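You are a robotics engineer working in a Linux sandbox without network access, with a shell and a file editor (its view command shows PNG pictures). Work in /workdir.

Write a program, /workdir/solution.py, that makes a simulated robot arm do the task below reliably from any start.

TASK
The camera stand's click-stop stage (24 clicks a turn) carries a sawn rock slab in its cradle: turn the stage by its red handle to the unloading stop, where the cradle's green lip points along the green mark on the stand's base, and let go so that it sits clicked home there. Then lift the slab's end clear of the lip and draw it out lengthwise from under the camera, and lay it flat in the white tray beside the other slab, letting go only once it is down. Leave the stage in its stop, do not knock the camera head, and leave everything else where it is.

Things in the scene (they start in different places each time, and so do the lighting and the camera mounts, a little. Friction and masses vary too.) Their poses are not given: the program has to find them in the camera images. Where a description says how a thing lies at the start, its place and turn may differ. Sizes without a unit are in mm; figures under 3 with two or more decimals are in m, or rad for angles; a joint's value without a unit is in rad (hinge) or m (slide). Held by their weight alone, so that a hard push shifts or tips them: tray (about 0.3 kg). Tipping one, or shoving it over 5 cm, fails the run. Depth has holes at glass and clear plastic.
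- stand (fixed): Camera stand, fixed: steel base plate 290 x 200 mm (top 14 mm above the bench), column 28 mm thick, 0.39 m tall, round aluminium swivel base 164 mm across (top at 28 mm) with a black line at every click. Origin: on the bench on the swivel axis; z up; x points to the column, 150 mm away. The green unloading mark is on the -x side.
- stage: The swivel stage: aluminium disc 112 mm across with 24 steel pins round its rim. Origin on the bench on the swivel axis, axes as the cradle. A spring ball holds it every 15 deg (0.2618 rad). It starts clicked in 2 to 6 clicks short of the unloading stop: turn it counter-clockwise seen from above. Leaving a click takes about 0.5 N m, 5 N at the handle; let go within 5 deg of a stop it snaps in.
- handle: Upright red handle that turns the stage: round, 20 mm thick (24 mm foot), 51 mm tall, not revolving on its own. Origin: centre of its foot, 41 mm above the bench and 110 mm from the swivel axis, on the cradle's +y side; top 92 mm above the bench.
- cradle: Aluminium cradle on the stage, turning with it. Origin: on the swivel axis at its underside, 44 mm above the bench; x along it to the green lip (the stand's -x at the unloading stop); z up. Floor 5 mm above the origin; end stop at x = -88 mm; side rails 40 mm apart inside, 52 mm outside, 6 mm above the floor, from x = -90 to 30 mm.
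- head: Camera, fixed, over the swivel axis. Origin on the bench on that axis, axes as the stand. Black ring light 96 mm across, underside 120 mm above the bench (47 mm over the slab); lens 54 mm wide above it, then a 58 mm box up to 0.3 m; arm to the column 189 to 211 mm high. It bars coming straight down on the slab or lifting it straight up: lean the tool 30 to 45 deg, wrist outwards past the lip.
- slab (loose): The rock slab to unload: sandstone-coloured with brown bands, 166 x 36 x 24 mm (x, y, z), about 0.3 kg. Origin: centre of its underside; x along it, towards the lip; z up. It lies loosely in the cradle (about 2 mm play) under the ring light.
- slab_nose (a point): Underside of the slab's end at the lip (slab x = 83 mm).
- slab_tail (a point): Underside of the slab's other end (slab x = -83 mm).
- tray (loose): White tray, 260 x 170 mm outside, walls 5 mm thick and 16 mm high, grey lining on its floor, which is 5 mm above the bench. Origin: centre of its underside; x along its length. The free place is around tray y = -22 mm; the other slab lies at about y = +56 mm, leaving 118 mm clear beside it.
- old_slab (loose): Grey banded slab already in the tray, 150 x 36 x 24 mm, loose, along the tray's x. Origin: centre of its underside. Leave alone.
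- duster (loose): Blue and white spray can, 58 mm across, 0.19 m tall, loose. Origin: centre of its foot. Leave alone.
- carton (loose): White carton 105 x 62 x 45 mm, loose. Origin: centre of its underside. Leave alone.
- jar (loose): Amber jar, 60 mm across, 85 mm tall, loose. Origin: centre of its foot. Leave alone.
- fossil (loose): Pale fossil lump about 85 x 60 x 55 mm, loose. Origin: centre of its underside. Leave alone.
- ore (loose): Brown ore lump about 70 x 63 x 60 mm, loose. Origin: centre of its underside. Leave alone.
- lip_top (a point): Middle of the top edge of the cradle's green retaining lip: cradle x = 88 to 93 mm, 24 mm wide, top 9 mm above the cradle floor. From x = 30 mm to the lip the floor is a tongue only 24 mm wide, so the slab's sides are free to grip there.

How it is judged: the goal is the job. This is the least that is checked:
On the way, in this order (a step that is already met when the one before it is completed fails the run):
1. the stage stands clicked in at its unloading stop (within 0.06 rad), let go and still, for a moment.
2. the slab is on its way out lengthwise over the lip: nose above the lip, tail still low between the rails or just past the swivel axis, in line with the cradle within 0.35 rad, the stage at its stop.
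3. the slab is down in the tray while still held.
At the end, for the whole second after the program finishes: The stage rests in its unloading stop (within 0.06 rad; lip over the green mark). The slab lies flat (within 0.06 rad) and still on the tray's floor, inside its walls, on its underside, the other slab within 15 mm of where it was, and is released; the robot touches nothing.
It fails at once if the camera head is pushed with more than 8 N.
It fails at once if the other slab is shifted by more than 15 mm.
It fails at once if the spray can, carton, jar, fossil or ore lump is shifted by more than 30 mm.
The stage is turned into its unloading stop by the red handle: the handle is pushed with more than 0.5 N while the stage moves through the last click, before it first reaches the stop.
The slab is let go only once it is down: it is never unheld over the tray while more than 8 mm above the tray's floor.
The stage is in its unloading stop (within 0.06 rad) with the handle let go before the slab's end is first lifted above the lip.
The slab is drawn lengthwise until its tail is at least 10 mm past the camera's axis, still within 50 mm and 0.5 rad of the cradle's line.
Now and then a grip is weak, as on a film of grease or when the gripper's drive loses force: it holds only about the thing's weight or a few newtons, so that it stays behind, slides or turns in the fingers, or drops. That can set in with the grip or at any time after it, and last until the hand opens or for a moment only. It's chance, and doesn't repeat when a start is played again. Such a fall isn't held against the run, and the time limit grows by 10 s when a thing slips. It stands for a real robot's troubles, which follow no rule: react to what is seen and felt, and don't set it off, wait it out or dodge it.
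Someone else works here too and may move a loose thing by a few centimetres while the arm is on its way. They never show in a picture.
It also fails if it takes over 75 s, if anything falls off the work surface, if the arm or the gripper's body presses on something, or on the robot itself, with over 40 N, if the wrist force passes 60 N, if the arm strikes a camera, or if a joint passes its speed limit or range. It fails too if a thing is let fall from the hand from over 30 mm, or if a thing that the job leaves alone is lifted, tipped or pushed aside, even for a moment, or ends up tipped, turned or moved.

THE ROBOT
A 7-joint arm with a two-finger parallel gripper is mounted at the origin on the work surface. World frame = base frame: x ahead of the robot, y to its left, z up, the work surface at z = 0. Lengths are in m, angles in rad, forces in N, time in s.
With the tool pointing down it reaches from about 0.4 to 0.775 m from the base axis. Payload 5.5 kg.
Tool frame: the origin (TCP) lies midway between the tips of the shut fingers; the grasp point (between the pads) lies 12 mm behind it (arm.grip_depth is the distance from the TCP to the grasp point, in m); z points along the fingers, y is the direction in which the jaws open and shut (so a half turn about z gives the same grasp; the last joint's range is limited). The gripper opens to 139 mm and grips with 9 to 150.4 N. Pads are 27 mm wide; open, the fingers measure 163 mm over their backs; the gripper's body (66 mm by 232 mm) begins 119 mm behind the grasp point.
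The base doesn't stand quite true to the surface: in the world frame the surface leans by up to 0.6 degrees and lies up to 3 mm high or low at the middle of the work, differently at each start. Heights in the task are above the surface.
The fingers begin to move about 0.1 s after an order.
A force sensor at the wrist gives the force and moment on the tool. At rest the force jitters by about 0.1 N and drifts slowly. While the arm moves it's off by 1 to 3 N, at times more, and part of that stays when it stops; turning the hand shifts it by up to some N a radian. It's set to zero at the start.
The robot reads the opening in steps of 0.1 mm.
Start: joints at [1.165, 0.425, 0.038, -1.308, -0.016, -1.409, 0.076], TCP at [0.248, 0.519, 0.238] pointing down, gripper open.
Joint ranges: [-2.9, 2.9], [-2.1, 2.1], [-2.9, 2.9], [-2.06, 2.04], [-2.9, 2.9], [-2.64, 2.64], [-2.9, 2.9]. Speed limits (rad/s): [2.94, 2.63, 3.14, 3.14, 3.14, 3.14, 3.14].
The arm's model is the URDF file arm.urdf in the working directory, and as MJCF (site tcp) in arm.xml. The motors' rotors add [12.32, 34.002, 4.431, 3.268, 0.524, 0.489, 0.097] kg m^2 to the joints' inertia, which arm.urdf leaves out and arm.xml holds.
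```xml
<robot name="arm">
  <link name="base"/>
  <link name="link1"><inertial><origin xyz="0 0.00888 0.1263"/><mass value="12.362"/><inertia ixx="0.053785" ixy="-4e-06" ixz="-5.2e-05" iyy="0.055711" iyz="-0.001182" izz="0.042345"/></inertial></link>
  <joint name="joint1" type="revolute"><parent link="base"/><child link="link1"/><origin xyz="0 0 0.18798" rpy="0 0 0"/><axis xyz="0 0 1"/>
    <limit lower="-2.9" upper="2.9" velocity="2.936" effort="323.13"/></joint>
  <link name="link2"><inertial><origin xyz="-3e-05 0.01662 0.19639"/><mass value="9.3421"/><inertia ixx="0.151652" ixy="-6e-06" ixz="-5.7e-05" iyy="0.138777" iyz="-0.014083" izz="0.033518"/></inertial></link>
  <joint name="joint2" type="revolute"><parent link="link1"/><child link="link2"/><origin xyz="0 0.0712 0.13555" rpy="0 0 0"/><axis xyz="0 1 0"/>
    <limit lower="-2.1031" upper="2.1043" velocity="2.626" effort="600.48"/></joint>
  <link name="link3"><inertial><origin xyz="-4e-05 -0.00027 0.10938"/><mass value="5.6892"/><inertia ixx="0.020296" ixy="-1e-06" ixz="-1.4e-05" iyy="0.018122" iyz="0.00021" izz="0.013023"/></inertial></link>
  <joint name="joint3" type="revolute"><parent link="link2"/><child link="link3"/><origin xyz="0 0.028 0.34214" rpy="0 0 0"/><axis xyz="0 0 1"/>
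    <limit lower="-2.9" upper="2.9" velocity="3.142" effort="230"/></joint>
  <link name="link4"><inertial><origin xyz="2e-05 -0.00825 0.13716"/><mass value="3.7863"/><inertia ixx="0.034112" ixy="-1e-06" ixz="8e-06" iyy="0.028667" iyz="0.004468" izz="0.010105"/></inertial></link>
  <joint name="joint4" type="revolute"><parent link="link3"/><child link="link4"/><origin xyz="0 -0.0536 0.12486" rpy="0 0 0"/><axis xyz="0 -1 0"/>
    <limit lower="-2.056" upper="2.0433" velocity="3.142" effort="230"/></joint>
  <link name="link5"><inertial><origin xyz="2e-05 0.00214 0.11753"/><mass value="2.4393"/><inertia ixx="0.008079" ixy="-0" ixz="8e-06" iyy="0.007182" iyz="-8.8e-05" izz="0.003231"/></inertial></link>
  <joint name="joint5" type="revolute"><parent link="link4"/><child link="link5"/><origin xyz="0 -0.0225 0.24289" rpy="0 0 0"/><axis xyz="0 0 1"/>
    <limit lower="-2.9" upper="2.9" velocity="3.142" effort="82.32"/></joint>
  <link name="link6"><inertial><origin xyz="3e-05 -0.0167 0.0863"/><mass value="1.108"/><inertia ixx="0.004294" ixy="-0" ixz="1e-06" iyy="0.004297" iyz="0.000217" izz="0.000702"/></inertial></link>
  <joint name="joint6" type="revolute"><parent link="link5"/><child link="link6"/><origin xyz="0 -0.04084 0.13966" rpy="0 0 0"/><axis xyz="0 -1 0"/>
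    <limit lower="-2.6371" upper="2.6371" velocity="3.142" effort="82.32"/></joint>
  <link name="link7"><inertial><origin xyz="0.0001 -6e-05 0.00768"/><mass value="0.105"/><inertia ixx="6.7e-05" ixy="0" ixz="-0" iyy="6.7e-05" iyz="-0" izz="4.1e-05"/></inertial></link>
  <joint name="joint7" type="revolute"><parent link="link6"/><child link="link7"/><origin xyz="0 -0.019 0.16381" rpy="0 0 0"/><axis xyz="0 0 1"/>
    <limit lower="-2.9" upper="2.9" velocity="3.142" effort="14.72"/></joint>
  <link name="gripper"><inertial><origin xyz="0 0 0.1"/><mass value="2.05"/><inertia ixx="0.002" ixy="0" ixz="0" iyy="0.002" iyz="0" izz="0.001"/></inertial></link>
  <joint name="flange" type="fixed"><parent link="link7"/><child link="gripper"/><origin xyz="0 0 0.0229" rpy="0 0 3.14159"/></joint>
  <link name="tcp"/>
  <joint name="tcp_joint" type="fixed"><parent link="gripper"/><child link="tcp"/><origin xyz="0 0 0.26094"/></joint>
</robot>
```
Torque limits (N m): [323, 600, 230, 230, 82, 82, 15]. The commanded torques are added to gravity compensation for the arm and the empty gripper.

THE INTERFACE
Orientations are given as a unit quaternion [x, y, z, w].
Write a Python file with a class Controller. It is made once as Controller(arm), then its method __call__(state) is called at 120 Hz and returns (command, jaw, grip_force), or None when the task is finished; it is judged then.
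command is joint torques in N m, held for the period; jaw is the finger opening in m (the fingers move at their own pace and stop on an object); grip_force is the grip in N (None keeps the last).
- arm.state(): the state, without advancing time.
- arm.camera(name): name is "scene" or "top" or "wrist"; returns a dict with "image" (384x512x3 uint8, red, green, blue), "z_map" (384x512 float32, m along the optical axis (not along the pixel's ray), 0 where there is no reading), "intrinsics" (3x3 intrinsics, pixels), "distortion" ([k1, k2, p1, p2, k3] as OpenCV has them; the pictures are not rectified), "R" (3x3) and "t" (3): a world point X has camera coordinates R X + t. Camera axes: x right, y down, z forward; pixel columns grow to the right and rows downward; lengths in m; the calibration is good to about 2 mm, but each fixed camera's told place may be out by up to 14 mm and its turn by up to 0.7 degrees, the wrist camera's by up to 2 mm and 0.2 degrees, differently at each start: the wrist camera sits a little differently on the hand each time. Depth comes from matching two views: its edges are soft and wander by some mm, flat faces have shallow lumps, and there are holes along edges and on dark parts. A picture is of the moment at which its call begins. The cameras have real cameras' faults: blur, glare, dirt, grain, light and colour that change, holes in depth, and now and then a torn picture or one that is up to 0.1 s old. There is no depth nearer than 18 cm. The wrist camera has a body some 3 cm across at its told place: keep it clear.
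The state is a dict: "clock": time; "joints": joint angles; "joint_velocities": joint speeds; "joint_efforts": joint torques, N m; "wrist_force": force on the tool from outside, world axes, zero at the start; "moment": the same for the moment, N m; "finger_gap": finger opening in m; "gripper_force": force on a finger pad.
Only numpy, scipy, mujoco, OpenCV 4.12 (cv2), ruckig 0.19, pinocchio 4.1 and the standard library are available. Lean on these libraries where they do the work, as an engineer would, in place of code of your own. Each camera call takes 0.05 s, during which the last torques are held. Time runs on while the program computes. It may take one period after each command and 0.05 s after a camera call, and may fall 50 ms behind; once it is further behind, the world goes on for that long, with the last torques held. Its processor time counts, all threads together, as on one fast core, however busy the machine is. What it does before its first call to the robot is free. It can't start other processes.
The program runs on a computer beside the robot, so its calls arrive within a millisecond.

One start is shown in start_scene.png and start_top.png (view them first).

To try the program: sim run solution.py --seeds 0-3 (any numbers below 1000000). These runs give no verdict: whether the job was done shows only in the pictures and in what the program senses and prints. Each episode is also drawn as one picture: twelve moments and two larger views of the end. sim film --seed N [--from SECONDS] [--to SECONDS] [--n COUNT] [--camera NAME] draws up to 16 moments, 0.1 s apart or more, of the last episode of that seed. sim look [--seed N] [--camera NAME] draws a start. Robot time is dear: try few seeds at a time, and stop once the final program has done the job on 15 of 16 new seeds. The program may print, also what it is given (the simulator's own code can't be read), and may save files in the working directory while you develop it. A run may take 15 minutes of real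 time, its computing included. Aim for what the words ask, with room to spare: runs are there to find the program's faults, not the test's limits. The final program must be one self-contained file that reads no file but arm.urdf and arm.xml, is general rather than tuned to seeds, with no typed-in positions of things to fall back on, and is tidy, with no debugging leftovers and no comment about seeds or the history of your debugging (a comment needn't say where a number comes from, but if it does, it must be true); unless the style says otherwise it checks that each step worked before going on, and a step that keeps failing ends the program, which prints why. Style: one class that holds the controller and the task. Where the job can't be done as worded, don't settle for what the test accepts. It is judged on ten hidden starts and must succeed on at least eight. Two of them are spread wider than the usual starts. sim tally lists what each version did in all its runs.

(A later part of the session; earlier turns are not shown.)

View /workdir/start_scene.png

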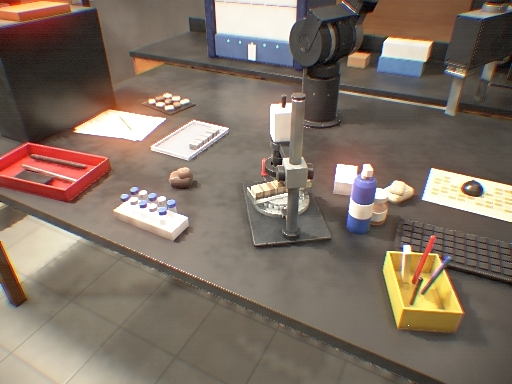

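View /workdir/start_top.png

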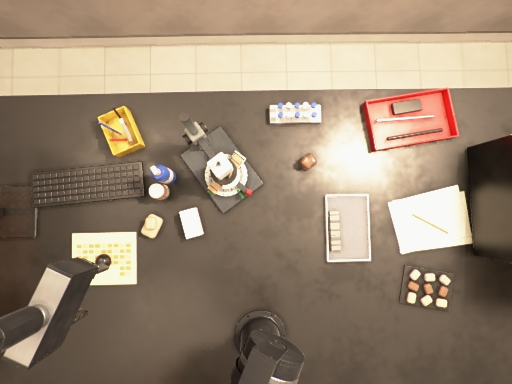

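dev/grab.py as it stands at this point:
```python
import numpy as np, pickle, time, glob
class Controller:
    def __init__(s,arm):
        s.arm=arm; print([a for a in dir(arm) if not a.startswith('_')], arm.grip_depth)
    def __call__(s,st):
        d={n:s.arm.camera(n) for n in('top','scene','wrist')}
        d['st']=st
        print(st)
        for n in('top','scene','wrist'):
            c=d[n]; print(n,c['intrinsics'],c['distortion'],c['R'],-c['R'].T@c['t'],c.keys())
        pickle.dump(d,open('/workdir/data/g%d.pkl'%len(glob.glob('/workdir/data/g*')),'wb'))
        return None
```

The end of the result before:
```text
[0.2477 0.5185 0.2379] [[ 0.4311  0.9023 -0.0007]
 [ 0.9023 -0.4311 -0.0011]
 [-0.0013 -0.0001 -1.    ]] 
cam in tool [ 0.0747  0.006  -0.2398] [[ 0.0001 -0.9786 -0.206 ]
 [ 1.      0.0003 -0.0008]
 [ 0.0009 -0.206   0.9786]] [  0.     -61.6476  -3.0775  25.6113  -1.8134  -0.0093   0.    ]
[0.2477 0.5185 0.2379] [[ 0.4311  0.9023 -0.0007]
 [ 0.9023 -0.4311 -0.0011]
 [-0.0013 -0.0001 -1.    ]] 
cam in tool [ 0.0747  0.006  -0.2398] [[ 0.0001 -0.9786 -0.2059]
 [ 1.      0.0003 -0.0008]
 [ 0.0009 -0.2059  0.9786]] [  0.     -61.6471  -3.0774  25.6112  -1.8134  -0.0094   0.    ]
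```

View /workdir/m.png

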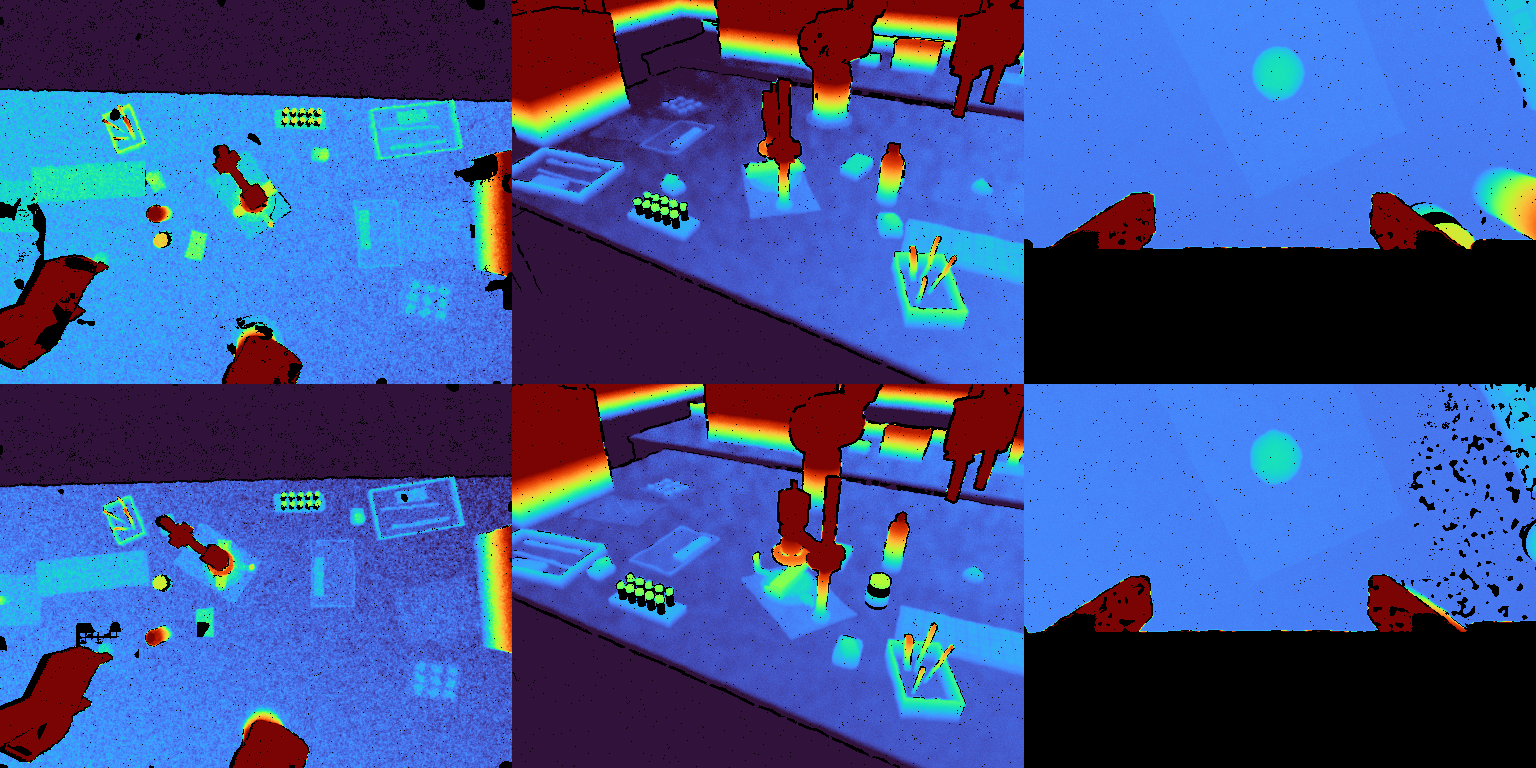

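```bash
cd /workdir; cat > dev/b.py <<'E'
import pickle,numpy as np,cv2,mujoco
from scipy.optimize import least_squares
from scipy.spatial.transform import Rotation as Ro
np.set_printoptions(precision=3,suppress=True,linewidth=150)
m=mujoco.MjModel.from_xml_path('arm.xml');D=mujoco.MjData(m)
for k in (0,1):
    d=pickle.load(open(f'data/g{k}.pkl','rb'))
    for n in('top','scene'):
        c=d[n];v,u=np.mgrid[:384,:512]
        xy=cv2.undistortPoints(np.stack([u,v],-1).reshape(-1,1,2).astype('f8'),c['intrinsics'],np.array(c['distortion'])).reshape(384,512,2)
        z=c['z_map'];P=np.dstack([xy*z[...,None],z]);W=((P-c['t'])@c['R'])[z>0]
        W=W[(W[:,0]>.35)&(W[:,0]<1)&(abs(W[:,1])<.35)]
        a=W[(W[:,2]>.35)&(W[:,2]<.42)];b=W[(W[:,2]>.27)&(W[:,2]<.32)];col=np.median(a,0);b=b[np.linalg.norm(b[:,:2]-col[:2],axis=1)>.08];h=np.median(b,0)
        print(n,len(a),len(b),col,h,np.degrees(np.arctan2(*(col-h)[1::-1])))
def fk(q):
    D.qpos[:]=q;mujoco.mj_kinematics(m,D);return D.site_xpos[0].copy(),D.site_xmat[0].reshape(3,3).copy()
q0=np.array([0,0.425,0,-1.308,0,-1.409,0.])
lo,hi=m.jnt_range.T
def ik(p,R,q):
    def f(q):
        a,B=fk(q);return np.r_[(a-p)*100,Ro.from_matrix(B@R.T).as_rotvec()*30,0.03*(q-q0)]
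    r=least_squares(f,q,bounds=(lo+.06,hi-.06));return r.x,np.linalg.norm(r.fun[:3])*10
for sx,sy,yaw in[(.55,0,30),(.55,0,45),(.62,.1,35),(.6,.05,30),(.65,.15,50)]:
  for lean,gx in[(30,.06),(22,.16),(22,.2),(10,.2)]:
    e=-np.array([np.cos(np.radians(yaw)),np.sin(np.radians(yaw)),0]);a=np.radians(lean)
    z=-np.sin(a)*e-np.cos(a)*np.array([0,0,1]);x=-np.cos(a)*e+np.sin(a)*np.array([0,0,1]);R=np.c_[x,np.cross(z,x),z]
    p=np.array([sx,sy,.06 if gx<.1 else .08])+gx*e+.0115*z
    print(sx,sy,yaw,lean,gx,*[ik(p,R,q0+np.array([-s*.5,0,s,0,0,0,0])) for s in(-1,1)])
E
python dev/b.py
```

```text
top 96 329 [0.661 0.109 0.396] [0.544 0.022 0.31 ] 36.55423427312876
scene 119 168 [0.66  0.12  0.365] [0.553 0.028 0.286] 40.561462641427376
top 107 339 [0.691 0.275 0.38 ] [0.604 0.153 0.295] 54.83795505112257
scene 163 401 [0.72  0.263 0.365] [0.637 0.145 0.286] 54.8678686041075
0.55 0 30 30 0.06 (array([ 0.224,  0.658, -0.862, -1.996,  1.369, -0.929, -2.011]), np.float64(0.004653040590137059)) (array([ 0.224,  0.658, -0.862, -1.996,  1.369, -0.929, -2.011]), np.float64(0.004653040015946302))
0.55 0 30 22 0.16 (array([ 0.307,  0.71 , -1.126, -1.996,  1.228, -1.08 , -1.98 ]), np.float64(0.008509043566144757)) (array([ 0.307,  0.71 , -1.126, -1.996,  1.228, -1.08 , -1.98 ]), np.float64(0.008509045658062283))
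0.55 0 30 22 0.2 (array([ 0.201,  1.073, -1.458, -1.996,  1.433, -1.529, -2.278]), np.float64(3.482041343809894)) (array([ 0.201,  1.073, -1.458, -1.996,  1.433, -1.529, -2.278]), np.float64(3.4820399456889612))
0.55 0 30 10 0.2 (array([ 0.292,  0.435, -0.761, -1.996,  0.619, -0.811, -1.36 ]), np.float64(0.0026786146267880613)) (array([ 0.292,  0.435, -0.761, -1.996,  0.619, -0.811, -1.36 ]), np.float64(0.002678614912895593))
0.55 0 45 30 0.06 (array([-0.406,  0.421, -0.075, -1.996,  0.84 , -0.74 , -1.898]), np.float64(0.0013088315364156438)) (array([-0.406,  0.421, -0.075, -1.996,  0.84 , -0.74 , -1.898]), np.float64(0.0013088316985236136))
0.55 0 45 22 0.16 (array([-0.435,  0.333, -0.14 , -1.996,  0.592, -0.82 , -1.762]), np.float64(0.0010326897834295704)) (array([-0.435,  0.333, -0.14 , -1.996,  0.592, -0.82 , -1.762]), np.float64(0.001032689846645346))
0.55 0 45 22 0.2 (array([-0.493,  0.34 , -0.192, -1.996,  0.603, -0.862, -1.869]), np.float64(0.0011043457452378379)) (array([-0.493,  0.34 , -0.192, -1.996,  0.603, -0.862, -1.869]), np.float64(0.0011043457548974506))
0.55 0 45 10 0.2 (array([-0.336,  0.297, -0.096, -1.996,  0.267, -0.806, -1.394]), np.float64(0.000682878129953356)) (array([-0.336,  0.297, -0.096, -1.996,  0.267, -0.806, -1.394]), np.float64(0.0006828766221286479))
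0.62 0.1 35 30 0.06 (array([-0.013,  0.423, -0.13 , -1.996,  0.93 , -0.499, -1.516]), np.float64(0.0018018770646937676)) (array([-0.013,  0.423, -0.13 , -1.996,  0.93 , -0.499, -1.516]), np.float64(0.001801877218968079))
0.62 0.1 35 22 0.16 (array([ 0.183,  0.376, -0.431, -1.996,  0.745, -0.661, -1.379]), np.float64(0.0019013439351108095)) (array([ 0.183,  0.376, -0.431, -1.996,  0.745, -0.661, -1.379]), np.float64(0.0019013440195601778))
0.62 0.1 35 22 0.2 (array([ 0.304,  0.455, -0.71 , -1.996,  0.93 , -0.775, -1.615]), np.float64(0.003071196391629368)) (array([ 0.304,  0.455, -0.71 , -1.996,  0.93 , -0.775, -1.615]), np.float64(0.0030711968457561674))
0.62 0.1 35 10 0.2 (array([ 0.098,  0.311, -0.189, -1.996,  0.256, -0.72 , -0.871]), np.float64(0.0008275672846966052)) (array([ 0.098,  0.311, -0.189, -1.996,  0.256, -0.72 , -0.871]), np.float64(0.0008275678521797919))
0.6 0.05 30 30 0.06 (array([ 0.1  ,  0.472, -0.41 , -1.996,  1.121, -0.598, -1.683]), np.float64(0.0024006195082996937)) (array([ 0.1  ,  0.472, -0.41 , -1.996,  1.121, -0.598, -1.683]), np.float64(0.0024006186578595184))
0.6 0.05 30 22 0.16 (array([ 0.303,  0.461, -0.725, -1.996,  0.941, -0.752, -1.554]), np.float64(0.003102628370687085)) (array([ 0.303,  0.461, -0.725, -1.996,  0.941, -0.752, -1.554]), np.float64(0.00310262534438244))
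0.6 0.05 30 22 0.2 (array([ 0.414,  0.708, -1.127, -1.996,  1.242, -1.043, -1.888]), np.float64(0.008397554435878052)) (array([ 0.414,  0.708, -1.127, -1.996,  1.242, -1.043, -1.888]), np.float64(0.008397552182399603))
0.6 0.05 30 10 0.2 (array([ 0.22 ,  0.347, -0.442, -1.996,  0.394, -0.734, -0.994]), np.float64(0.0014046105038186508)) (array([ 0.22 ,  0.347, -0.442, -1.996,  0.394, -0.734, -0.994]), np.float64(0.0014046100607947615))
0.65 0.15 50 30 0.06 (array([-0.406,  0.438,  0.438, -1.956,  0.483, -0.5  , -1.301]), np.float64(0.0007328061471961165)) (array([-0.406,  0.438,  0.439, -1.956,  0.483, -0.5  , -1.301]), np.float64(0.0007322869605711599))
0.65 0.15 50 22 0.16 (array([-0.309,  0.353,  0.204, -1.941,  0.404, -0.682, -1.291]), np.float64(0.0005822758037482069)) (array([-0.309,  0.353,  0.204, -1.941,  0.404, -0.682, -1.291]), np.float64(0.000582234184875982))
0.65 0.15 50 22 0.2 (array([-0.358,  0.333,  0.161, -1.971,  0.448, -0.707, -1.407]), np.float64(0.0006265914068695934)) (array([-0.358,  0.333,  0.161, -1.971,  0.448, -0.707, -1.407]), np.float64(0.0006265950562556693))
0.65 0.15 50 10 0.2 (array([-0.163,  0.367,  0.142, -1.878,  0.121, -0.796, -0.986]), np.float64(0.00037821816456186575)) (array([-0.163,  0.367,  0.142, -1.878,  0.121, -0.796, -0.986]), np.float64(0.00037822024296165245))
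```

```bash
cd /workdir; cat > dev/base.py <<'E'
import os
import cv2, mujoco, numpy as np, ruckig
from scipy.interpolate import CubicSpline
from scipy.spatial.transform import Rotation, Slerp
import pickle, glob, time
UP=np.array([0,0,1.])
def heading(a): return np.array([np.cos(a),np.sin(a),0.])
def tool_axes(outward,lean):
    z=-np.sin(lean)*heading(outward)-np.cos(lean)*UP
    x=-np.cos(lean)*heading(outward)+np.sin(lean)*UP
    return np.column_stack([x,np.cross(z,x),z])
class Controller:
    def __init__(s,arm):
        s.arm=arm; s.m=mujoco.MjModel.from_xml_path('arm.xml'); s.m.opt.gravity[:]=0; s.d=mujoco.MjData(s.m)
        s.task=s.run(); s.q=None; s.qd=np.zeros(7); s.qdd=np.zeros(7); s.I=np.zeros(7); s.jaw=.139; s.log=[]; s.shots=[]; s.rays={}
    def __call__(s,st):
        s.st=st
        if s.q is None: s.q=st['joints'].copy()
        try: next(s.task)
        except StopIteration:
            pickle.dump((s.shots,s.log,s.stand),open('/workdir/data/v%d.pkl'%int(s.stand[0]*1e5),'wb')); return None
        st=s.st; d=s.d; d.qpos[:]=st['joints']; d.qvel[:]=s.qd; mujoco.mj_forward(s.m,d)
        e=s.q-st['joints']; s.I+=e/120
        a=s.qdd+800*e+50*(s.qd-st['joint_velocities'])+4000*s.I
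        t=np.zeros(7); mujoco.mj_mulM(s.m,d,t,a); t+=d.qfrc_bias
        ff=np.zeros(7); mujoco.mj_mulM(s.m,d,ff,st['joint_velocities']*0+s.qdd)
        s.log.append(np.r_[st['clock'],e,s.qd,t-ff-d.qfrc_bias,st['wrist_force'],st['moment']])
        return t,s.jaw,30
    def fk(s,q):
        s.d.qpos[:]=q; mujoco.mj_kinematics(s.m,s.d); return s.d.site_xpos[0].copy(),s.d.site_xmat[0].reshape(3,3).copy()
    def ik(s,p,R,q,q3):
        q=q.copy(); q[2]=q3; J=np.zeros((6,7)); fr=[0,1,3,4,5,6]
        for _ in range(60):
            a,B=s.fk(q); e=np.r_[p-a,cv2.Rodrigues(R@B.T)[0].ravel()]
            if abs(e).max()<1e-5: return q
            mujoco.mj_comPos(s.m,s.d); mujoco.mj_jacSite(s.m,s.d,J[:3],J[3:],0)
            dq=np.linalg.solve(J[:,fr],e); q[fr]+=dq*min(1,.3/abs(dq).max())
    def wait(s,T):
        t=s.st['clock']+T
        while s.st['clock']<t: yield
    def go(s,qs,T):
        sp=CubicSpline(np.linspace(0,1,len(qs)),qs); t0=s.st['clock']
        while True:
            u=min(1,(s.st['clock']-t0)/T); x=10*u**3-15*u**4+6*u**5; v=(30*u**2-60*u**3+30*u**4)/T; a=(60*u-180*u*u+120*u**3)/T/T
            s.q=sp(x); s.qd=sp(x,1)*v; s.qdd=sp(x,2)*v*v+sp(x,1)*a
            yield
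            if u>=1: return
    def shot(s,n):
        c=s.arm.camera(n); s.st=s.arm.state(); c['name']=n; c['q']=s.st['joints']; s.shots.append(c); return c
    def cloud(s,c):
        v,u=np.mgrid[:384,:512]
        xy=cv2.undistortPoints(np.stack([u,v],-1).reshape(-1,1,2).astype('f8'),c['intrinsics'],np.array(c['distortion'])).reshape(384,512,2)
        z=c['z_map'];P=np.dstack([xy*z[...,None],z]);return ((P-c['t'])@c['R'])[z>0]
    def run(s):
        yield
        for i in range(3):
            c=s.shot('top'); yield
        s.shot('scene'); yield
        W=s.cloud(c); W=W[(W[:,0]>.35)&(W[:,0]<1)&(abs(W[:,1])<.35)]
        a=W[(W[:,2]>.35)&(W[:,2]<.42)];b=W[(W[:,2]>.27)&(W[:,2]<.32)];col=np.median(a,0);b=b[np.linalg.norm(b[:,:2]-col[:2],axis=1)>.08];h=np.median(b,0)
        yaw=np.arctan2(*(col-h)[1::-1]); h[2]=0; s.stand=np.r_[h[:2],yaw]; print(s.stand)
        yield
        yield from s.wait(.2)
        p,R=s.fk(s.q); q1=s.ik(p*[.8,.8,0]+.45*UP,R,s.q,0)
        o=yaw+np.radians(215); R=tool_axes(o,.6)
        seed=np.array([-.5,.2,0,-1.5,.5,-1.,-1.])
        q2=s.ik(h+.24*heading(o)+.42*UP,R,seed,0); q3=s.ik(h+.19*heading(o)+.22*UP,R,q2,0); print(q2,q3)
        yield from s.go([s.q,q1],1.2); yield from s.go([s.q,q2],2); yield from s.go([s.q,q3],1.2)
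        yield from s.wait(.3)
        for i in range(2):
            s.shot('wrist'); yield from s.wait(.1)
        o=yaw+np.radians(205); q=s.ik(h+.13*heading(o)+.15*UP,tool_axes(o,.5),s.q,-.2); print(q)
        if q is not None and q[3]>-2.02:
            yield from s.go([s.q,q],1.2); yield from s.wait(.3); s.shot('wrist'); yield
        yield from s.go([s.q,q3],1.2)
        q=s.ik(np.array([.47,-.35,.2]),tool_axes(np.pi,.4),s.q,0); print(q)
        yield from s.go([s.q,q],1.5); yield from s.wait(.3); s.shot('wrist'); yield
        yield from s.wait(.3)
E
sim run dev/base.py --seeds 2-4; ls data pics
```

```text
seed 2: ran (11.72 s)
  peaks (forces smoothed over 0.04 s; joint_speed as a share of its limit): {'wrist_N': 2.95, 'joint_speed': 0.64}
  printed:
    [0.54438405 0.0221607  0.645963  ]
    [-0.80509134  0.47369354  0.         -0.87914836  0.58715566 -2.0246802
     -1.86188434] [-0.72536823  0.4800916   0.         -1.40650753  0.54448816 -1.52908215
     -2.08232904]
    [-0.42873193  0.40118364 -0.2        -1.69870226  0.62217985 -1.19600192
     -1.97571952]
    [-0.79729144  0.2402604   0.         -1.72068462  0.35639782 -0.92488763
     -0.97664388]
seed 3: stopped at 0.45 s: the program stopped with an error, or used up its computing time (0.45 s)
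  peaks (forces smoothed over 0.04 s; joint_speed as a share of its limit): {'wrist_N': 0.04, 'joint_speed': 0.0}
  printed:
    Traceback (most recent call last):
      File "/workdir/dev/base.py", line 19, in __call__
        try: next(s.task)
             ~~~~^^^^^^^^
      File "/workdir/dev/base.py", line 67, in run
        q2=s.ik(h+.24*heading(o)+.42*UP,R,seed,0); q3=s.ik(h+.19*heading(o)+.22*UP,R,q2,0); print(q2,q3)
                                                      ~~~~^^^^^^^^^^^^^^^^^^^^^^^^^^^^^^^^
      File "/workdir/dev/base.py", line 32, in ik
        q=q.copy(); q[2]=q3; J=np.zeros((6,7)); fr=[0,1,3,4,5,6]
          ^^^^^^
    AttributeError: 'NoneType' object has no attribute 'copy'
    [ 0.56020614 -0.08447769  0.83025629]
seed 4: ran (11.72 s)
  peaks (forces smoothed over 0.04 s; joint_speed as a share of its limit): {'wrist_N': 2.53, 'joint_speed': 0.58}
  printed:
    [0.59972115 0.1244454  0.63601947]
    [-0.61183062  0.38826904  0.         -1.00606255  0.60414139 -1.87835472
     -1.70931299] [-0.52343298  0.43104145  0.         -1.47720019  0.59606003 -1.40235159
     -1.92430757]
    [-0.18324561  0.39083454 -0.2        -1.70867458  0.6598744  -1.07924611
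     -1.76769205]
    [-0.79729167  0.24026014  0.         -1.72068453  0.3563985  -0.92488781
     -0.97664456]
seed 2 drawn, picture: /workdir/pics/film_5_2.png
seed 4 drawn, picture: /workdir/pics/film_5_4.png
3 run
data:
g0.pkl
g1.pkl
v54438.pkl
v59972.pkl

pics:
film_5_2.png
film_5_4.png
look_1.png
look_2.png
look_3.png
look_4.png
look_5.png
look_6.png
look_7.png
```

```bash
cd /workdir; cat > dev/c.py <<'E'
import pickle,numpy as np,cv2,glob
np.set_printoptions(precision=4,suppress=True,linewidth=170)
rows=[]
for f in sorted(glob.glob('data/v*')):
    shots,log,stand=pickle.load(open(f,'rb'));log=np.array(log)
    print('maxerr',abs(log[:,1:8]).max(0)); 
    for r in log[::40]: print(r[0].round(2),(r[1:8]*1e3).round(2),r[8:15].round(1),r[15:22].round(1),r[22:25].round(1),r[25:].round(2))
    a=[];b=[]
    for c in shots[5:]:
        v,u=np.mgrid[:384,:512]
        xy=cv2.undistortPoints(np.stack([u,v],-1).reshape(-1,1,2).astype('f8'),c['intrinsics'],np.array(c['distortion'])).reshape(384,512,2)
        z=c['z_map'];P=np.dstack([xy*z[...,None],z]);W=(P-c['t'])@c['R']
        h=cv2.applyColorMap(np.clip((W[...,2]+.01)/.14*255,0,255).astype('u1'),cv2.COLORMAP_TURBO);h[z==0]=0
        a.append(c['image'][:260,:,::-1]);b.append(h[:260])
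    rows+=[np.hstack(a),np.hstack(b)]
cv2.imwrite('m.png',np.vstack(rows))
E
python dev/c.py | head -36
```

View /workdir/m.png

View /workdir/pics/film_5_2.png

```text
maxerr [0.0008 0.0007 0.0012 0.0018 0.0031 0.005  0.0052]
0.0 [0. 0. 0. 0. 0. 0. 0.] [0. 0. 0. 0. 0. 0. 0.] [-0.3 -0.5 -0.1  0.1 -0.  -0.  -0. ] [0. 0. 0.] [ 0.    0.01 -0.  ]
0.53 [ 0.12 -0.26 -0.12  0.53  0.04 -1.29  0.01] [ 0. -0. -0.  0.  0. -0.  0.] [  4.4 -15.2  -1.4   4.1   0.   -1.7   0. ] [ 0.3  0.4 -1.2] [ 0.06 -0.02 -0.01]
0.87 [ 0.07 -0.06 -0.21  0.24  0.96 -0.74  0.83] [ 0.1 -0.3 -0.   0.3  0.  -0.6  0. ] [  4.1 -14.8  -3.1   3.9   1.   -1.8   0.1] [ 1.6 -0.1 -1.1] [ 0.07 -0.03  0.  ]
1.2 [ 0.   -0.   -0.01 -0.    0.08 -0.02  0.76] [ 0.1 -0.3 -0.1  0.3  0.  -0.7  0. ] [  5.2 -13.9  -2.9   3.7   1.   -1.9   0.2] [-1.5 -0.9  1. ] [-0.02  0.02  0.01]
1.53 [-0.   -0.01  0.01 -0.08 -0.    0.29  0.03] [ 0.  -0.  -0.   0.   0.  -0.1  0. ] [  4.4 -13.5  -2.9   3.4   0.9  -1.5   0.2] [ 0.  -0.6  0.1] [-0.1   0.06  0.01]
1.87 [-0.6   0.56  0.07  0.11  0.22 -0.1  -4.91] [-0.3  0.   0.   0.   0.1 -0.  -0.3] [-6.3 12.2 -2.9  3.2  1.  -1.5 -0.3] [-1.6  0.4  0.3] [0.08 0.17 0.  ]
2.2 [-0.19  0.06  0.04  0.03  0.2  -0.08 -1.11] [-1.2  0.2  0.   0.1  0.3 -0.1 -1.1] [-9.4 11.1 -2.8  3.2  1.2 -1.5 -0.4] [-1.8  4.2 -1.2] [ 0.18 -0.01 -0.02]
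2.53 [-0.07  0.01  0.04  0.02  0.13 -0.05 -0.54] [-1.8  0.2  0.   0.2  0.5 -0.1 -1.8] [-11.   13.1  -2.7   3.4   1.2  -1.6  -0.5] [1.3 2.1 1.4] [-0.11 -0.55 -0.07]
2.87 [-0.05  0.02  0.11 -0.01 -0.01  0.01 -0.03] [-1.7  0.2  0.   0.2  0.5 -0.1 -1.7] [-12.8  14.5  -2.1   3.3   1.2  -1.5  -0.5] [ 1.3 -0.   0.1] [-1.02 -0.51 -0.09]
3.2 [ 0.12 -0.01  0.17 -0.04 -0.22  0.02  0.6 ] [-0.9  0.1  0.   0.1  0.3 -0.1 -0.9] [-8.9 12.6 -0.8  3.3  1.1 -1.5 -0.4] [-1.3 -3.8  0.7] [-1.48  0.21 -0.02]
3.53 [ 0.12 -0.03  0.15 -0.03 -0.26  0.02  0.69] [-0.1  0.   0.   0.   0.  -0.  -0.1] [-5.7 11.7  0.5  3.   1.  -1.5 -0.3] [ 0.4 -1.1  0.3] [-1.39  0.47  0.02]
3.87 [ 0.68 -0.07  0.13 -1.44 -1.73  4.48  0.07] [ 0.   0.   0.  -0.3 -0.   0.2 -0.1] [ 5.1 10.8  1.9 -3.6 -0.7  1.8 -0.3] [-0.9 -0.4  2.8] [-1.2   0.44  0.04]
4.2 [ 0.07 -0.02  0.11 -0.29 -0.63  0.77 -0.18] [ 0.1  0.   0.  -0.8 -0.1  0.8 -0.3] [ 4.6 11.   2.6 -4.9 -1.   1.9 -0.3] [ 0.1 -0.1  1.3] [-1.29  0.39 -0.03]
4.53 [-0.01  0.02  0.1   0.03 -0.02  0.01  0.08] [ 0.1  0.   0.  -0.5 -0.   0.5 -0.2] [ 5.3 11.6  3.2 -4.3 -1.   1.8 -0.3] [-1.7  0.4 -1. ] [-1.35  0.45 -0.  ]
4.87 [-0.01  0.02 -0.03  0.15  0.02 -0.28  0.18] [ 0.  0.  0. -0. -0.  0. -0.] [ 5.1 10.5  2.9 -3.2 -1.   1.5 -0.2] [ 0.1 -0.1  0.2] [-1.25  0.41  0.01]
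5.25 [-0.01 -0.   -0.02  0.18  0.03 -0.29  0.18] [ 0.  0.  0. -0. -0.  0. -0.] [ 4.6 12.6  2.8 -2.2 -0.9  1.3 -0.2] [ 0.1 -0.1  0.2] [-1.26  0.4  -0.01]
5.63 [ 0.09 -0.59 -1.09 -0.43  1.28  0.6   1.89] [ 0.1 -0.  -0.1 -0.1  0.   0.1  0. ] [  5.3 -14.8  -3.9  -3.3   0.5   1.6   0.1] [-0.1 -0.5  0.7] [-1.28  0.38 -0.01]
5.97 [ 0.06 -0.08 -0.22 -0.17  0.74  0.35  1.15] [ 0.4 -0.1 -0.3 -0.4  0.1  0.5  0.2] [  6.3 -13.5  -3.5  -3.7   1.    1.8   0.3] [-1.   0.2  0.3] [-1.2   0.4  -0.01]
6.3 [ 0.02  0.    0.02 -0.01  0.09  0.01  0.01] [ 0.4 -0.1 -0.2 -0.3  0.1  0.4  0.1] [  6.1 -11.   -3.2  -3.8   1.    1.7   0.3] [ 0.9  0.3 -0.4] [-1.01  0.51  0.02]
6.63 [-0.03  0.01  0.06  0.1  -0.03 -0.25 -0.09] [ 0. -0. -0. -0.  0.  0.  0.] [  5.2 -12.6  -3.1  -3.1   0.9   1.5   0.2] [-0.4 -0.1 -0.1] [-0.99  0.55  0.01]
6.97 [-0.03  0.01  0.05  0.11 -0.02 -0.23 -0.07] [ 0. -0. -0. -0.  0.  0.  0.] [  4.4 -11.4  -2.6  -2.6   1.    1.3   0.2] [ 0.  -0.2  0.1] [-1.    0.52 -0.  ]
7.35 [-0.36  0.34  0.72  0.98 -2.74 -3.29 -4.15] [-0.3  0.1  0.2  0.3 -0.1 -0.3 -0.1] [-5.3 11.1  3.   3.5 -1.1 -1.6 -0.3] [-1.2  0.9 -0.7] [-0.98  0.55  0.02]
7.68 [-0.03  0.03  0.1   0.12 -0.19 -0.34 -0.34] [-0.5  0.1  0.3  0.5 -0.1 -0.5 -0.2] [-5.9 10.9  3.4  4.  -1.  -1.8 -0.3] [ 0.7 -1.1  0.5] [-1.14  0.45 -0.01]
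8.02 [ 0.02  0.   -0.01 -0.06  0.05  0.18  0.06] [-0.2  0.   0.1  0.2 -0.  -0.2 -0.1] [-5.9 12.8  3.1  3.5 -1.  -1.6 -0.3] [-0.1 -0.8  1.2] [-1.29  0.42  0.  ]
8.35 [ 0.04 -0.43 -0.05 -0.73 -0.01  1.49  2.33] [-0.  -0.   0.  -0.  -0.   0.   0.1] [ -4.5 -15.5   2.6  -2.8  -1.    0.3   0.3] [ 0.2  0.3 -0.4] [-1.27  0.41  0.01]
8.68 [ 0.   -0.14 -0.05 -0.48  0.05  1.52  1.7 ] [-0.1 -0.2  0.  -0.3 -0.2  0.5  0.9] [ -4.8 -12.4   2.2  -3.5  -1.    1.8   0.4] [ 0.8  1.1 -0. ] [-1.06  0.47  0.02]
9.02 [-0.01 -0.03 -0.04 -0.12 -0.03  0.3   0.46] [-0.1 -0.3  0.  -0.4 -0.2  0.8  1.4] [ -5.  -14.9   1.8  -3.9  -1.1   2.    0.4] [-1.6 -0.1 -0.1] [-0.67  0.7  -0.01]
9.35 [ 0.    0.02 -0.01  0.02 -0.02 -0.1  -0.41] [-0.1 -0.2  0.  -0.2 -0.1  0.5  0.9] [ -4.8 -12.3   1.9  -3.8  -1.    1.8   0.4] [ 0.9 -0.1  1.4] [-0.26  0.9  -0.05]
9.68 [ 0.01  0.02 -0.02  0.09  0.03 -0.28 -0.63] [-0. -0.  0. -0. -0.  0.  0.] [ -4.4 -11.7   1.9  -2.8  -0.9   1.6   0.2] [ 0.1 -0.5 -0. ] [-0.05  0.93 -0.02]
10.02 [-0.    0.02 -0.03  0.07  0.05 -0.25 -0.51] [-0. -0.  0. -0. -0.  0.  0.] [ -4.6 -11.4   1.7  -2.7  -0.9   1.3   0.2] [-0.  -0.  -0.1] [-0.01  0.91  0.01]
10.4 [ 0.    0.02 -0.03  0.07  0.05 -0.25 -0.51] [-0. -0.  0. -0. -0.  0.  0.] [ -4.3 -10.2   1.3  -2.5  -0.9   1.1   0.1] [-0.1  0.   0. ] [-0.01  0.92  0.02]
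maxerr [0.0008 0.0007 0.0011 0.0018 0.0031 0.005  0.0052]
0.0 [0. 0. 0. 0. 0. 0. 0.] [0. 0. 0. 0. 0. 0. 0.] [ 0.2  0.6  0.1 -0.   0.   0.  -0. ] [0. 0. 0.] [ 0.01 -0.01  0.01]
0.53 [ 0.13 -0.26 -0.12  0.53  0.04 -1.3   0.01] [ 0. -0. -0.  0.  0. -0.  0.] [  4.9 -15.7  -1.5   4.    0.   -1.7   0. ] [ 0.2  0.5 -1.7] [ 0.03 -0.03 -0.  ]
0.87 [ 0.07 -0.05 -0.2   0.23  0.95 -0.74  0.82] [ 0.1 -0.3 -0.   0.3  0.  -0.6  0. ] [  4.8 -12.3  -3.    3.7   1.   -1.8   0.1] [ 1.8  2.5 -1.6] [ 0.11 -0.05  0.  ]
Exception ignored on flushing sys.stdout:
BrokenPipeError: [Errno 32] Broken pipe
```

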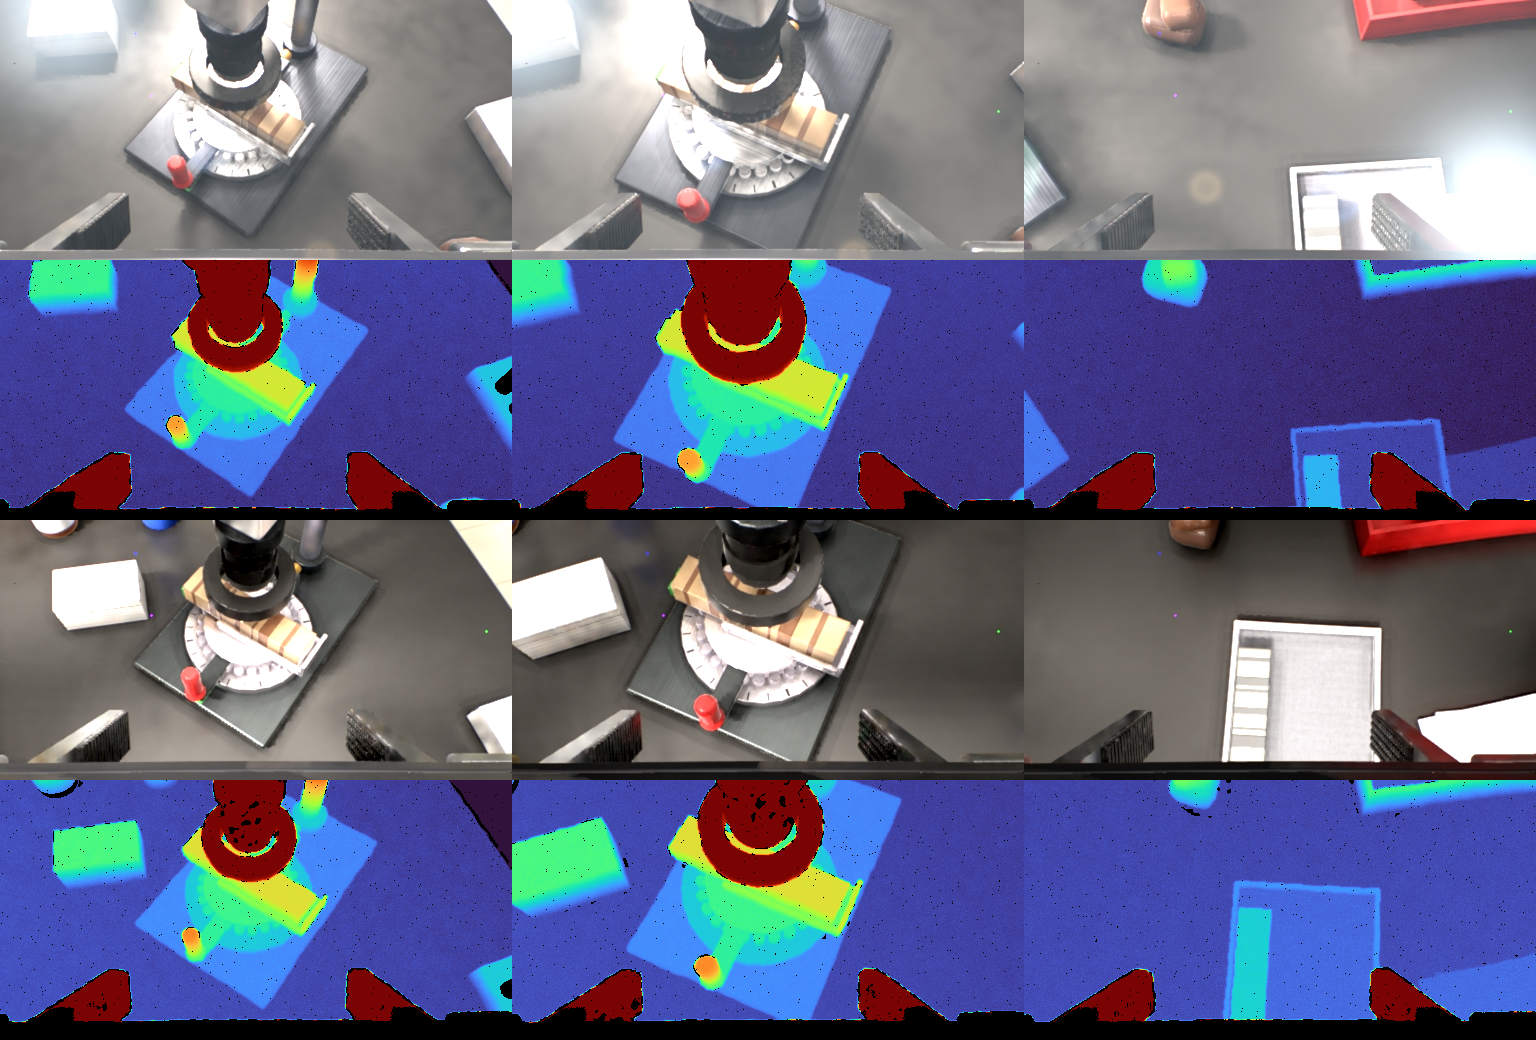

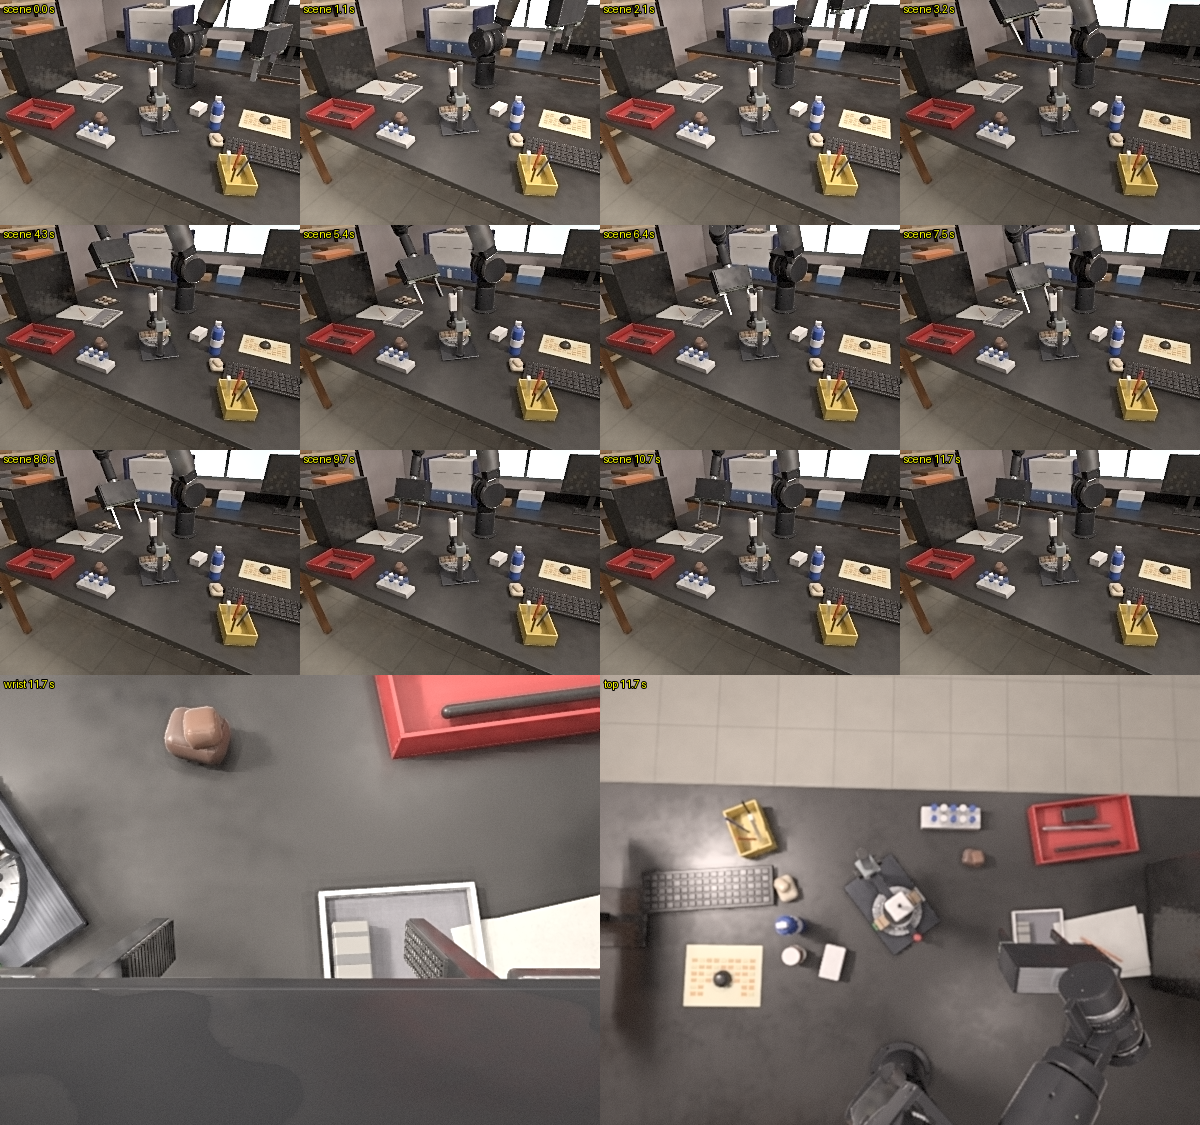

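```bash
cd /workdir; cat > dev/d.py <<'E'
import pickle,numpy as np,cv2,glob,mujoco
np.set_printoptions(precision=4,suppress=True,linewidth=170)
m=mujoco.MjModel.from_xml_path('arm.xml');D=mujoco.MjData(m)
def cloud(c):
    v,u=np.mgrid[:384,:512]
    xy=cv2.undistortPoints(np.stack([u,v],-1).reshape(-1,1,2).astype('f8'),c['intrinsics'],np.array(c['distortion'])).reshape(384,512,2)
    z=c['z_map'];P=np.dstack([xy*z[...,None],z]);return ((P-c['t'])@c['R'])[z>0]
def plot(a,b,h,sc=1500,n=600):
    im=np.zeros((n,n,3),'u1');o=np.argsort(h);col=cv2.applyColorMap(np.clip(h[o]*255,0,255).astype('u1')[:,None],cv2.COLORMAP_TURBO)[:,0]
    u=(a[o]*sc+n/2).astype(int);v=(n/2-b[o]*sc).astype(int);k=(u>=0)&(u<n)&(v>=0)&(v<n);im[v[k],u[k]]=col[k]
    for g in np.arange(-.2,.2,.05 if sc<2000 else .02):
        x=int(n/2+g*sc)
        if 0<=x<n: im[x,::3]=255;im[::3,x]=255
    return im
rows=[]
for f in sorted(glob.glob('data/v*')):
    shots,log,stand=pickle.load(open(f,'rb'))
    W=np.vstack([cloud(c) for c in shots[4:7]]);W=W[np.linalg.norm(W[:,:2]-stand[:2],axis=1)<.22]
    z0=np.median(W[W[:,2]<.006,2]);W[:,2]-=z0
    r=W[(abs(W[:,2]-.135)<.015)&(np.linalg.norm(W[:,:2]-stand[:2],axis=1)<.075)];print('ringz',np.percentile(r[:,2],[10,50,90]))
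    b=W[(abs(W[:,2]-.028)<.002)&(np.linalg.norm(W[:,:2]-stand[:2],axis=1)<.1)]
    c,rad=cv2.minEnclosingCircle(b[:,:2].astype('f4'));print(c,rad,stand,z0)
    pl=W[(abs(W[:,2]-.014)<.002)];g=np.zeros((500,500),'u1');ij=((pl[:,:2]-c)*1000+250).astype(int).clip(0,499);g[ij[:,1],ij[:,0]]=1
    g=cv2.morphologyEx(cv2.morphologyEx(g,cv2.MORPH_CLOSE,np.ones((3,3))),cv2.MORPH_OPEN,np.ones((7,7)));rc=cv2.minAreaRect(np.argwhere(g)[:,::-1].astype('f4'));print(rc)
    y=np.radians(rc[2]);Rz=np.array([[np.cos(y),-np.sin(y)],[np.sin(y),np.cos(y)]]);L=(W[:,:2]-c)@Rz
    print('plate centre',((np.array(rc[0])-250)@Rz))
    k=W[:,2]<.1
    cc=shots[5];D.qpos[:]=cc['q'];mujoco.mj_forward(m,D);T=(cloud(cc)-D.site_xpos[0])@D.site_xmat[0].reshape(3,3);T=T[T[:,2]<.03]
    rows.append(np.hstack([plot(L[k,0],L[k,1],W[k,2]/.1),plot(L[:,0],W[:,2]-.12,.5-L[:,1]*4),plot(T[:,1],T[:,0],(T[:,2]+.06)/.07,3000)]))
    for sgn in(-1,1):
        t=T[T[:,1]*sgn>0];print(np.percentile(t,[1,10,50,90,99],axis=0).T)
cv2.imwrite('m.png',np.vstack(rows))
E
python dev/d.py
```

View /workdir/m.png

```text
ringz [0.1296 0.1378 0.1391]
(0.5442443490028381, 0.020140519365668297) 0.09864987432956696 [0.5444 0.0222 0.646 ] -0.002337705675543626
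((264.19219970703125, 267.8260498046875), (290.8539123535156, 198.78575134277344), 37.23483657836914)
plate centre [22.0855  5.605 ]
[[-0.0148 -0.0059  0.0079  0.0129  0.0133]
 [-0.095  -0.0792 -0.0704 -0.0697 -0.0644]
 [-0.0688 -0.0653 -0.0393 -0.0097  0.0174]]
[[-0.0169 -0.0046  0.009   0.0129  0.0132]
 [ 0.0614  0.0684  0.0695  0.078   0.0902]
 [-0.0687 -0.0649 -0.0396 -0.0101  0.0179]]
ringz [0.1294 0.1377 0.1391]
(0.5995389223098755, 0.12397640943527222) 0.09908393770456314 [0.5997 0.1244 0.636 ] 0.0006944289225665799
((279.6431884765625, 270.15802001953125), (289.9224548339844, 199.616943359375), 37.37580871582031)
plate centre [35.7933 -1.9756]
[[-0.0148 -0.0031  0.0105  0.0145  0.0149]
 [-0.0964 -0.0797 -0.0709 -0.0702 -0.0697]
 [-0.0681 -0.0643 -0.036  -0.0071  0.0195]]
[[-0.0087 -0.0013  0.0119  0.0149  0.0152]
 [ 0.0675  0.0682  0.0693  0.0779  0.0907]
 [-0.0681 -0.064  -0.0384 -0.0088  0.0116]]
```

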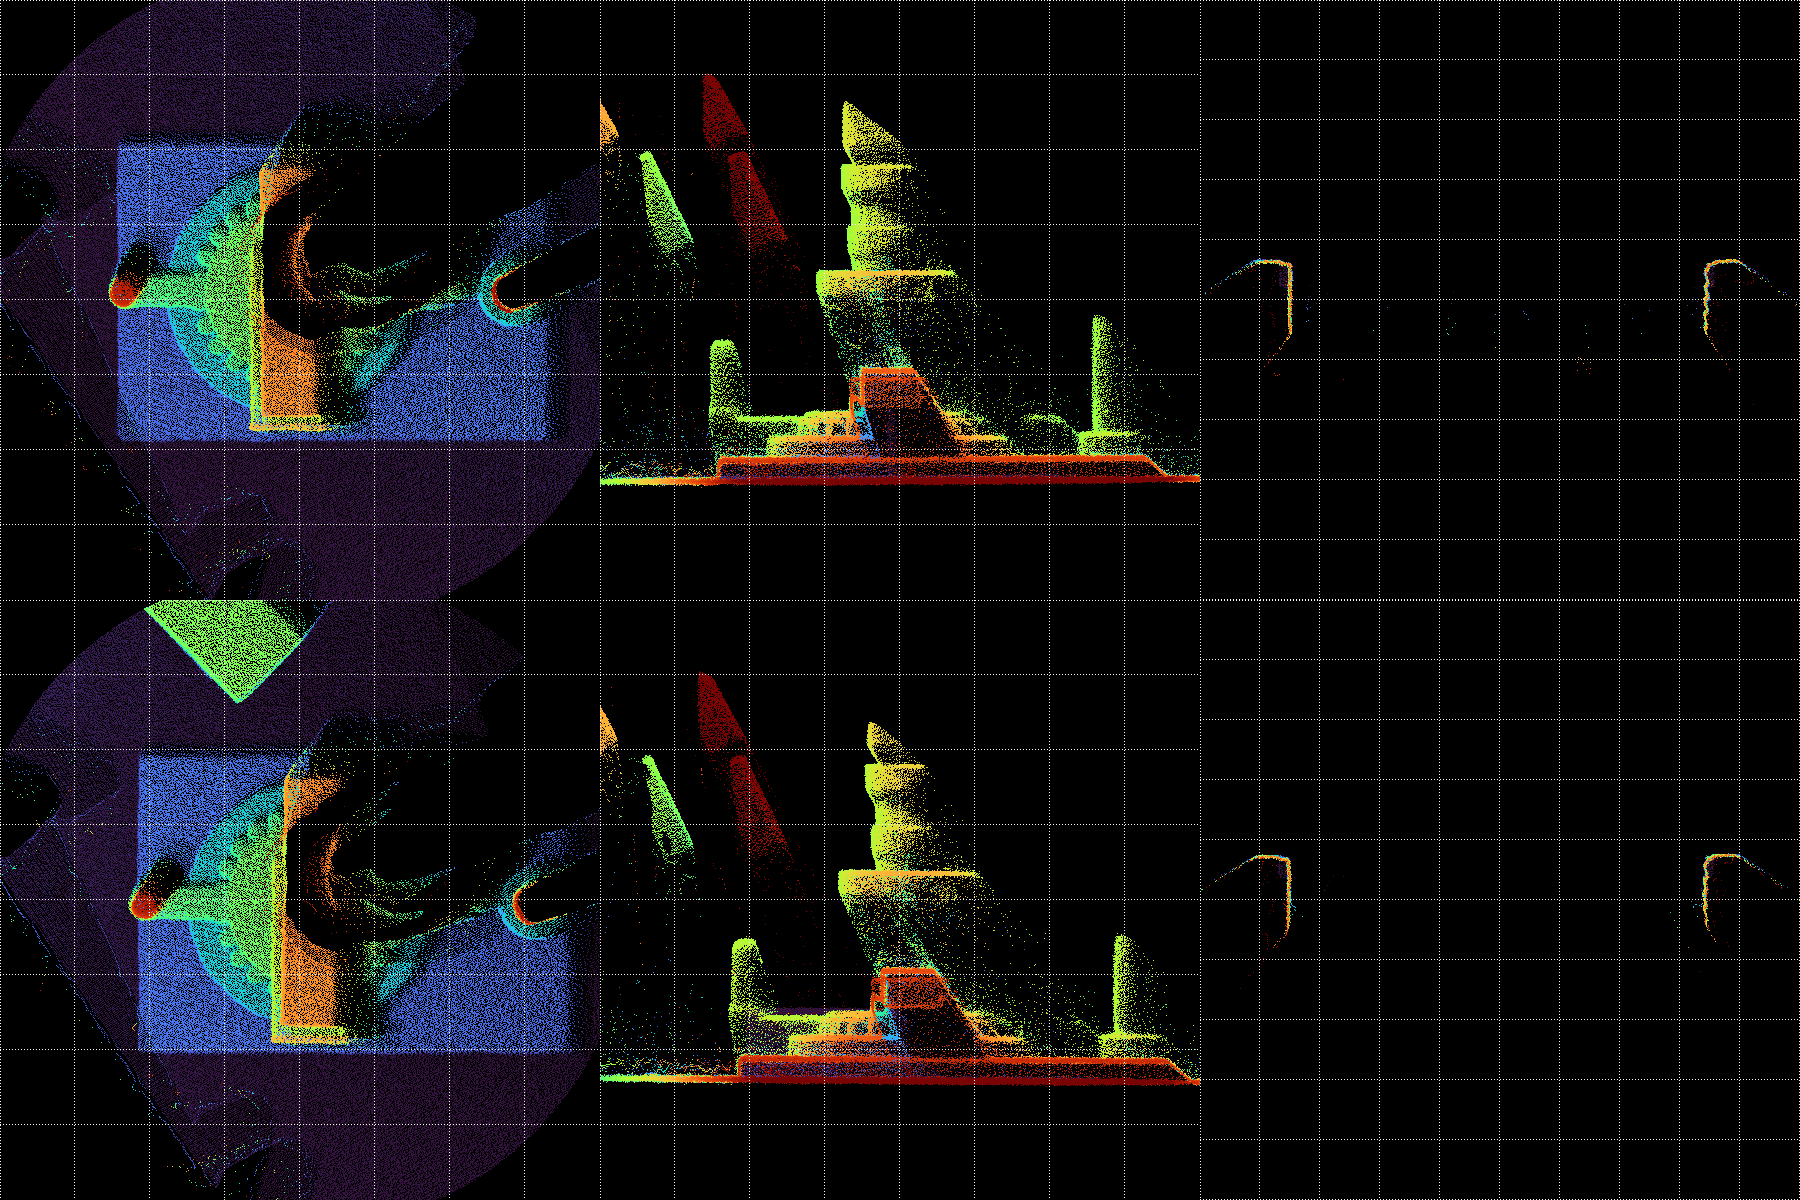

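```bash
cd /workdir; cat > dev/grab.py <<'E'
import numpy as np, pickle, zlib
class Controller:
    def __init__(s,arm): s.arm=arm
    def __call__(s,st):
        d=[s.arm.camera('top') for _ in range(3)]
        k=zlib.crc32(d[0]['t'].tobytes())%10000; print(k)
        pickle.dump(d,open('/workdir/data/t%04d.pkl'%k,'wb'))
        return None
E
sim run dev/grab.py --seeds 0-15 | grep -v -e peaks -e printed | paste - - | head -20
```

```text
seed 0: ran (1.45 s)	    6540
seed 1: ran (1.45 s)	    6860
seed 2: ran (1.45 s)	    2682
seed 3: ran (1.45 s)	    70
seed 4: ran (1.45 s)	    895
seed 5: ran (1.45 s)	    3226
seed 6: ran (1.45 s)	    2908
seed 7: ran (1.45 s)	    9737
seed 8: ran (1.45 s)	    2409
seed 9: ran (1.45 s)	    3560
seed 10: ran (1.45 s)	    1550
seed 11: ran (1.45 s)	    6112
seed 12: ran (1.45 s)	    7250
seed 13: ran (1.45 s)	    420
seed 14: ran (1.45 s)	    8589
seed 15: ran (1.45 s)	    8199
16 run
```

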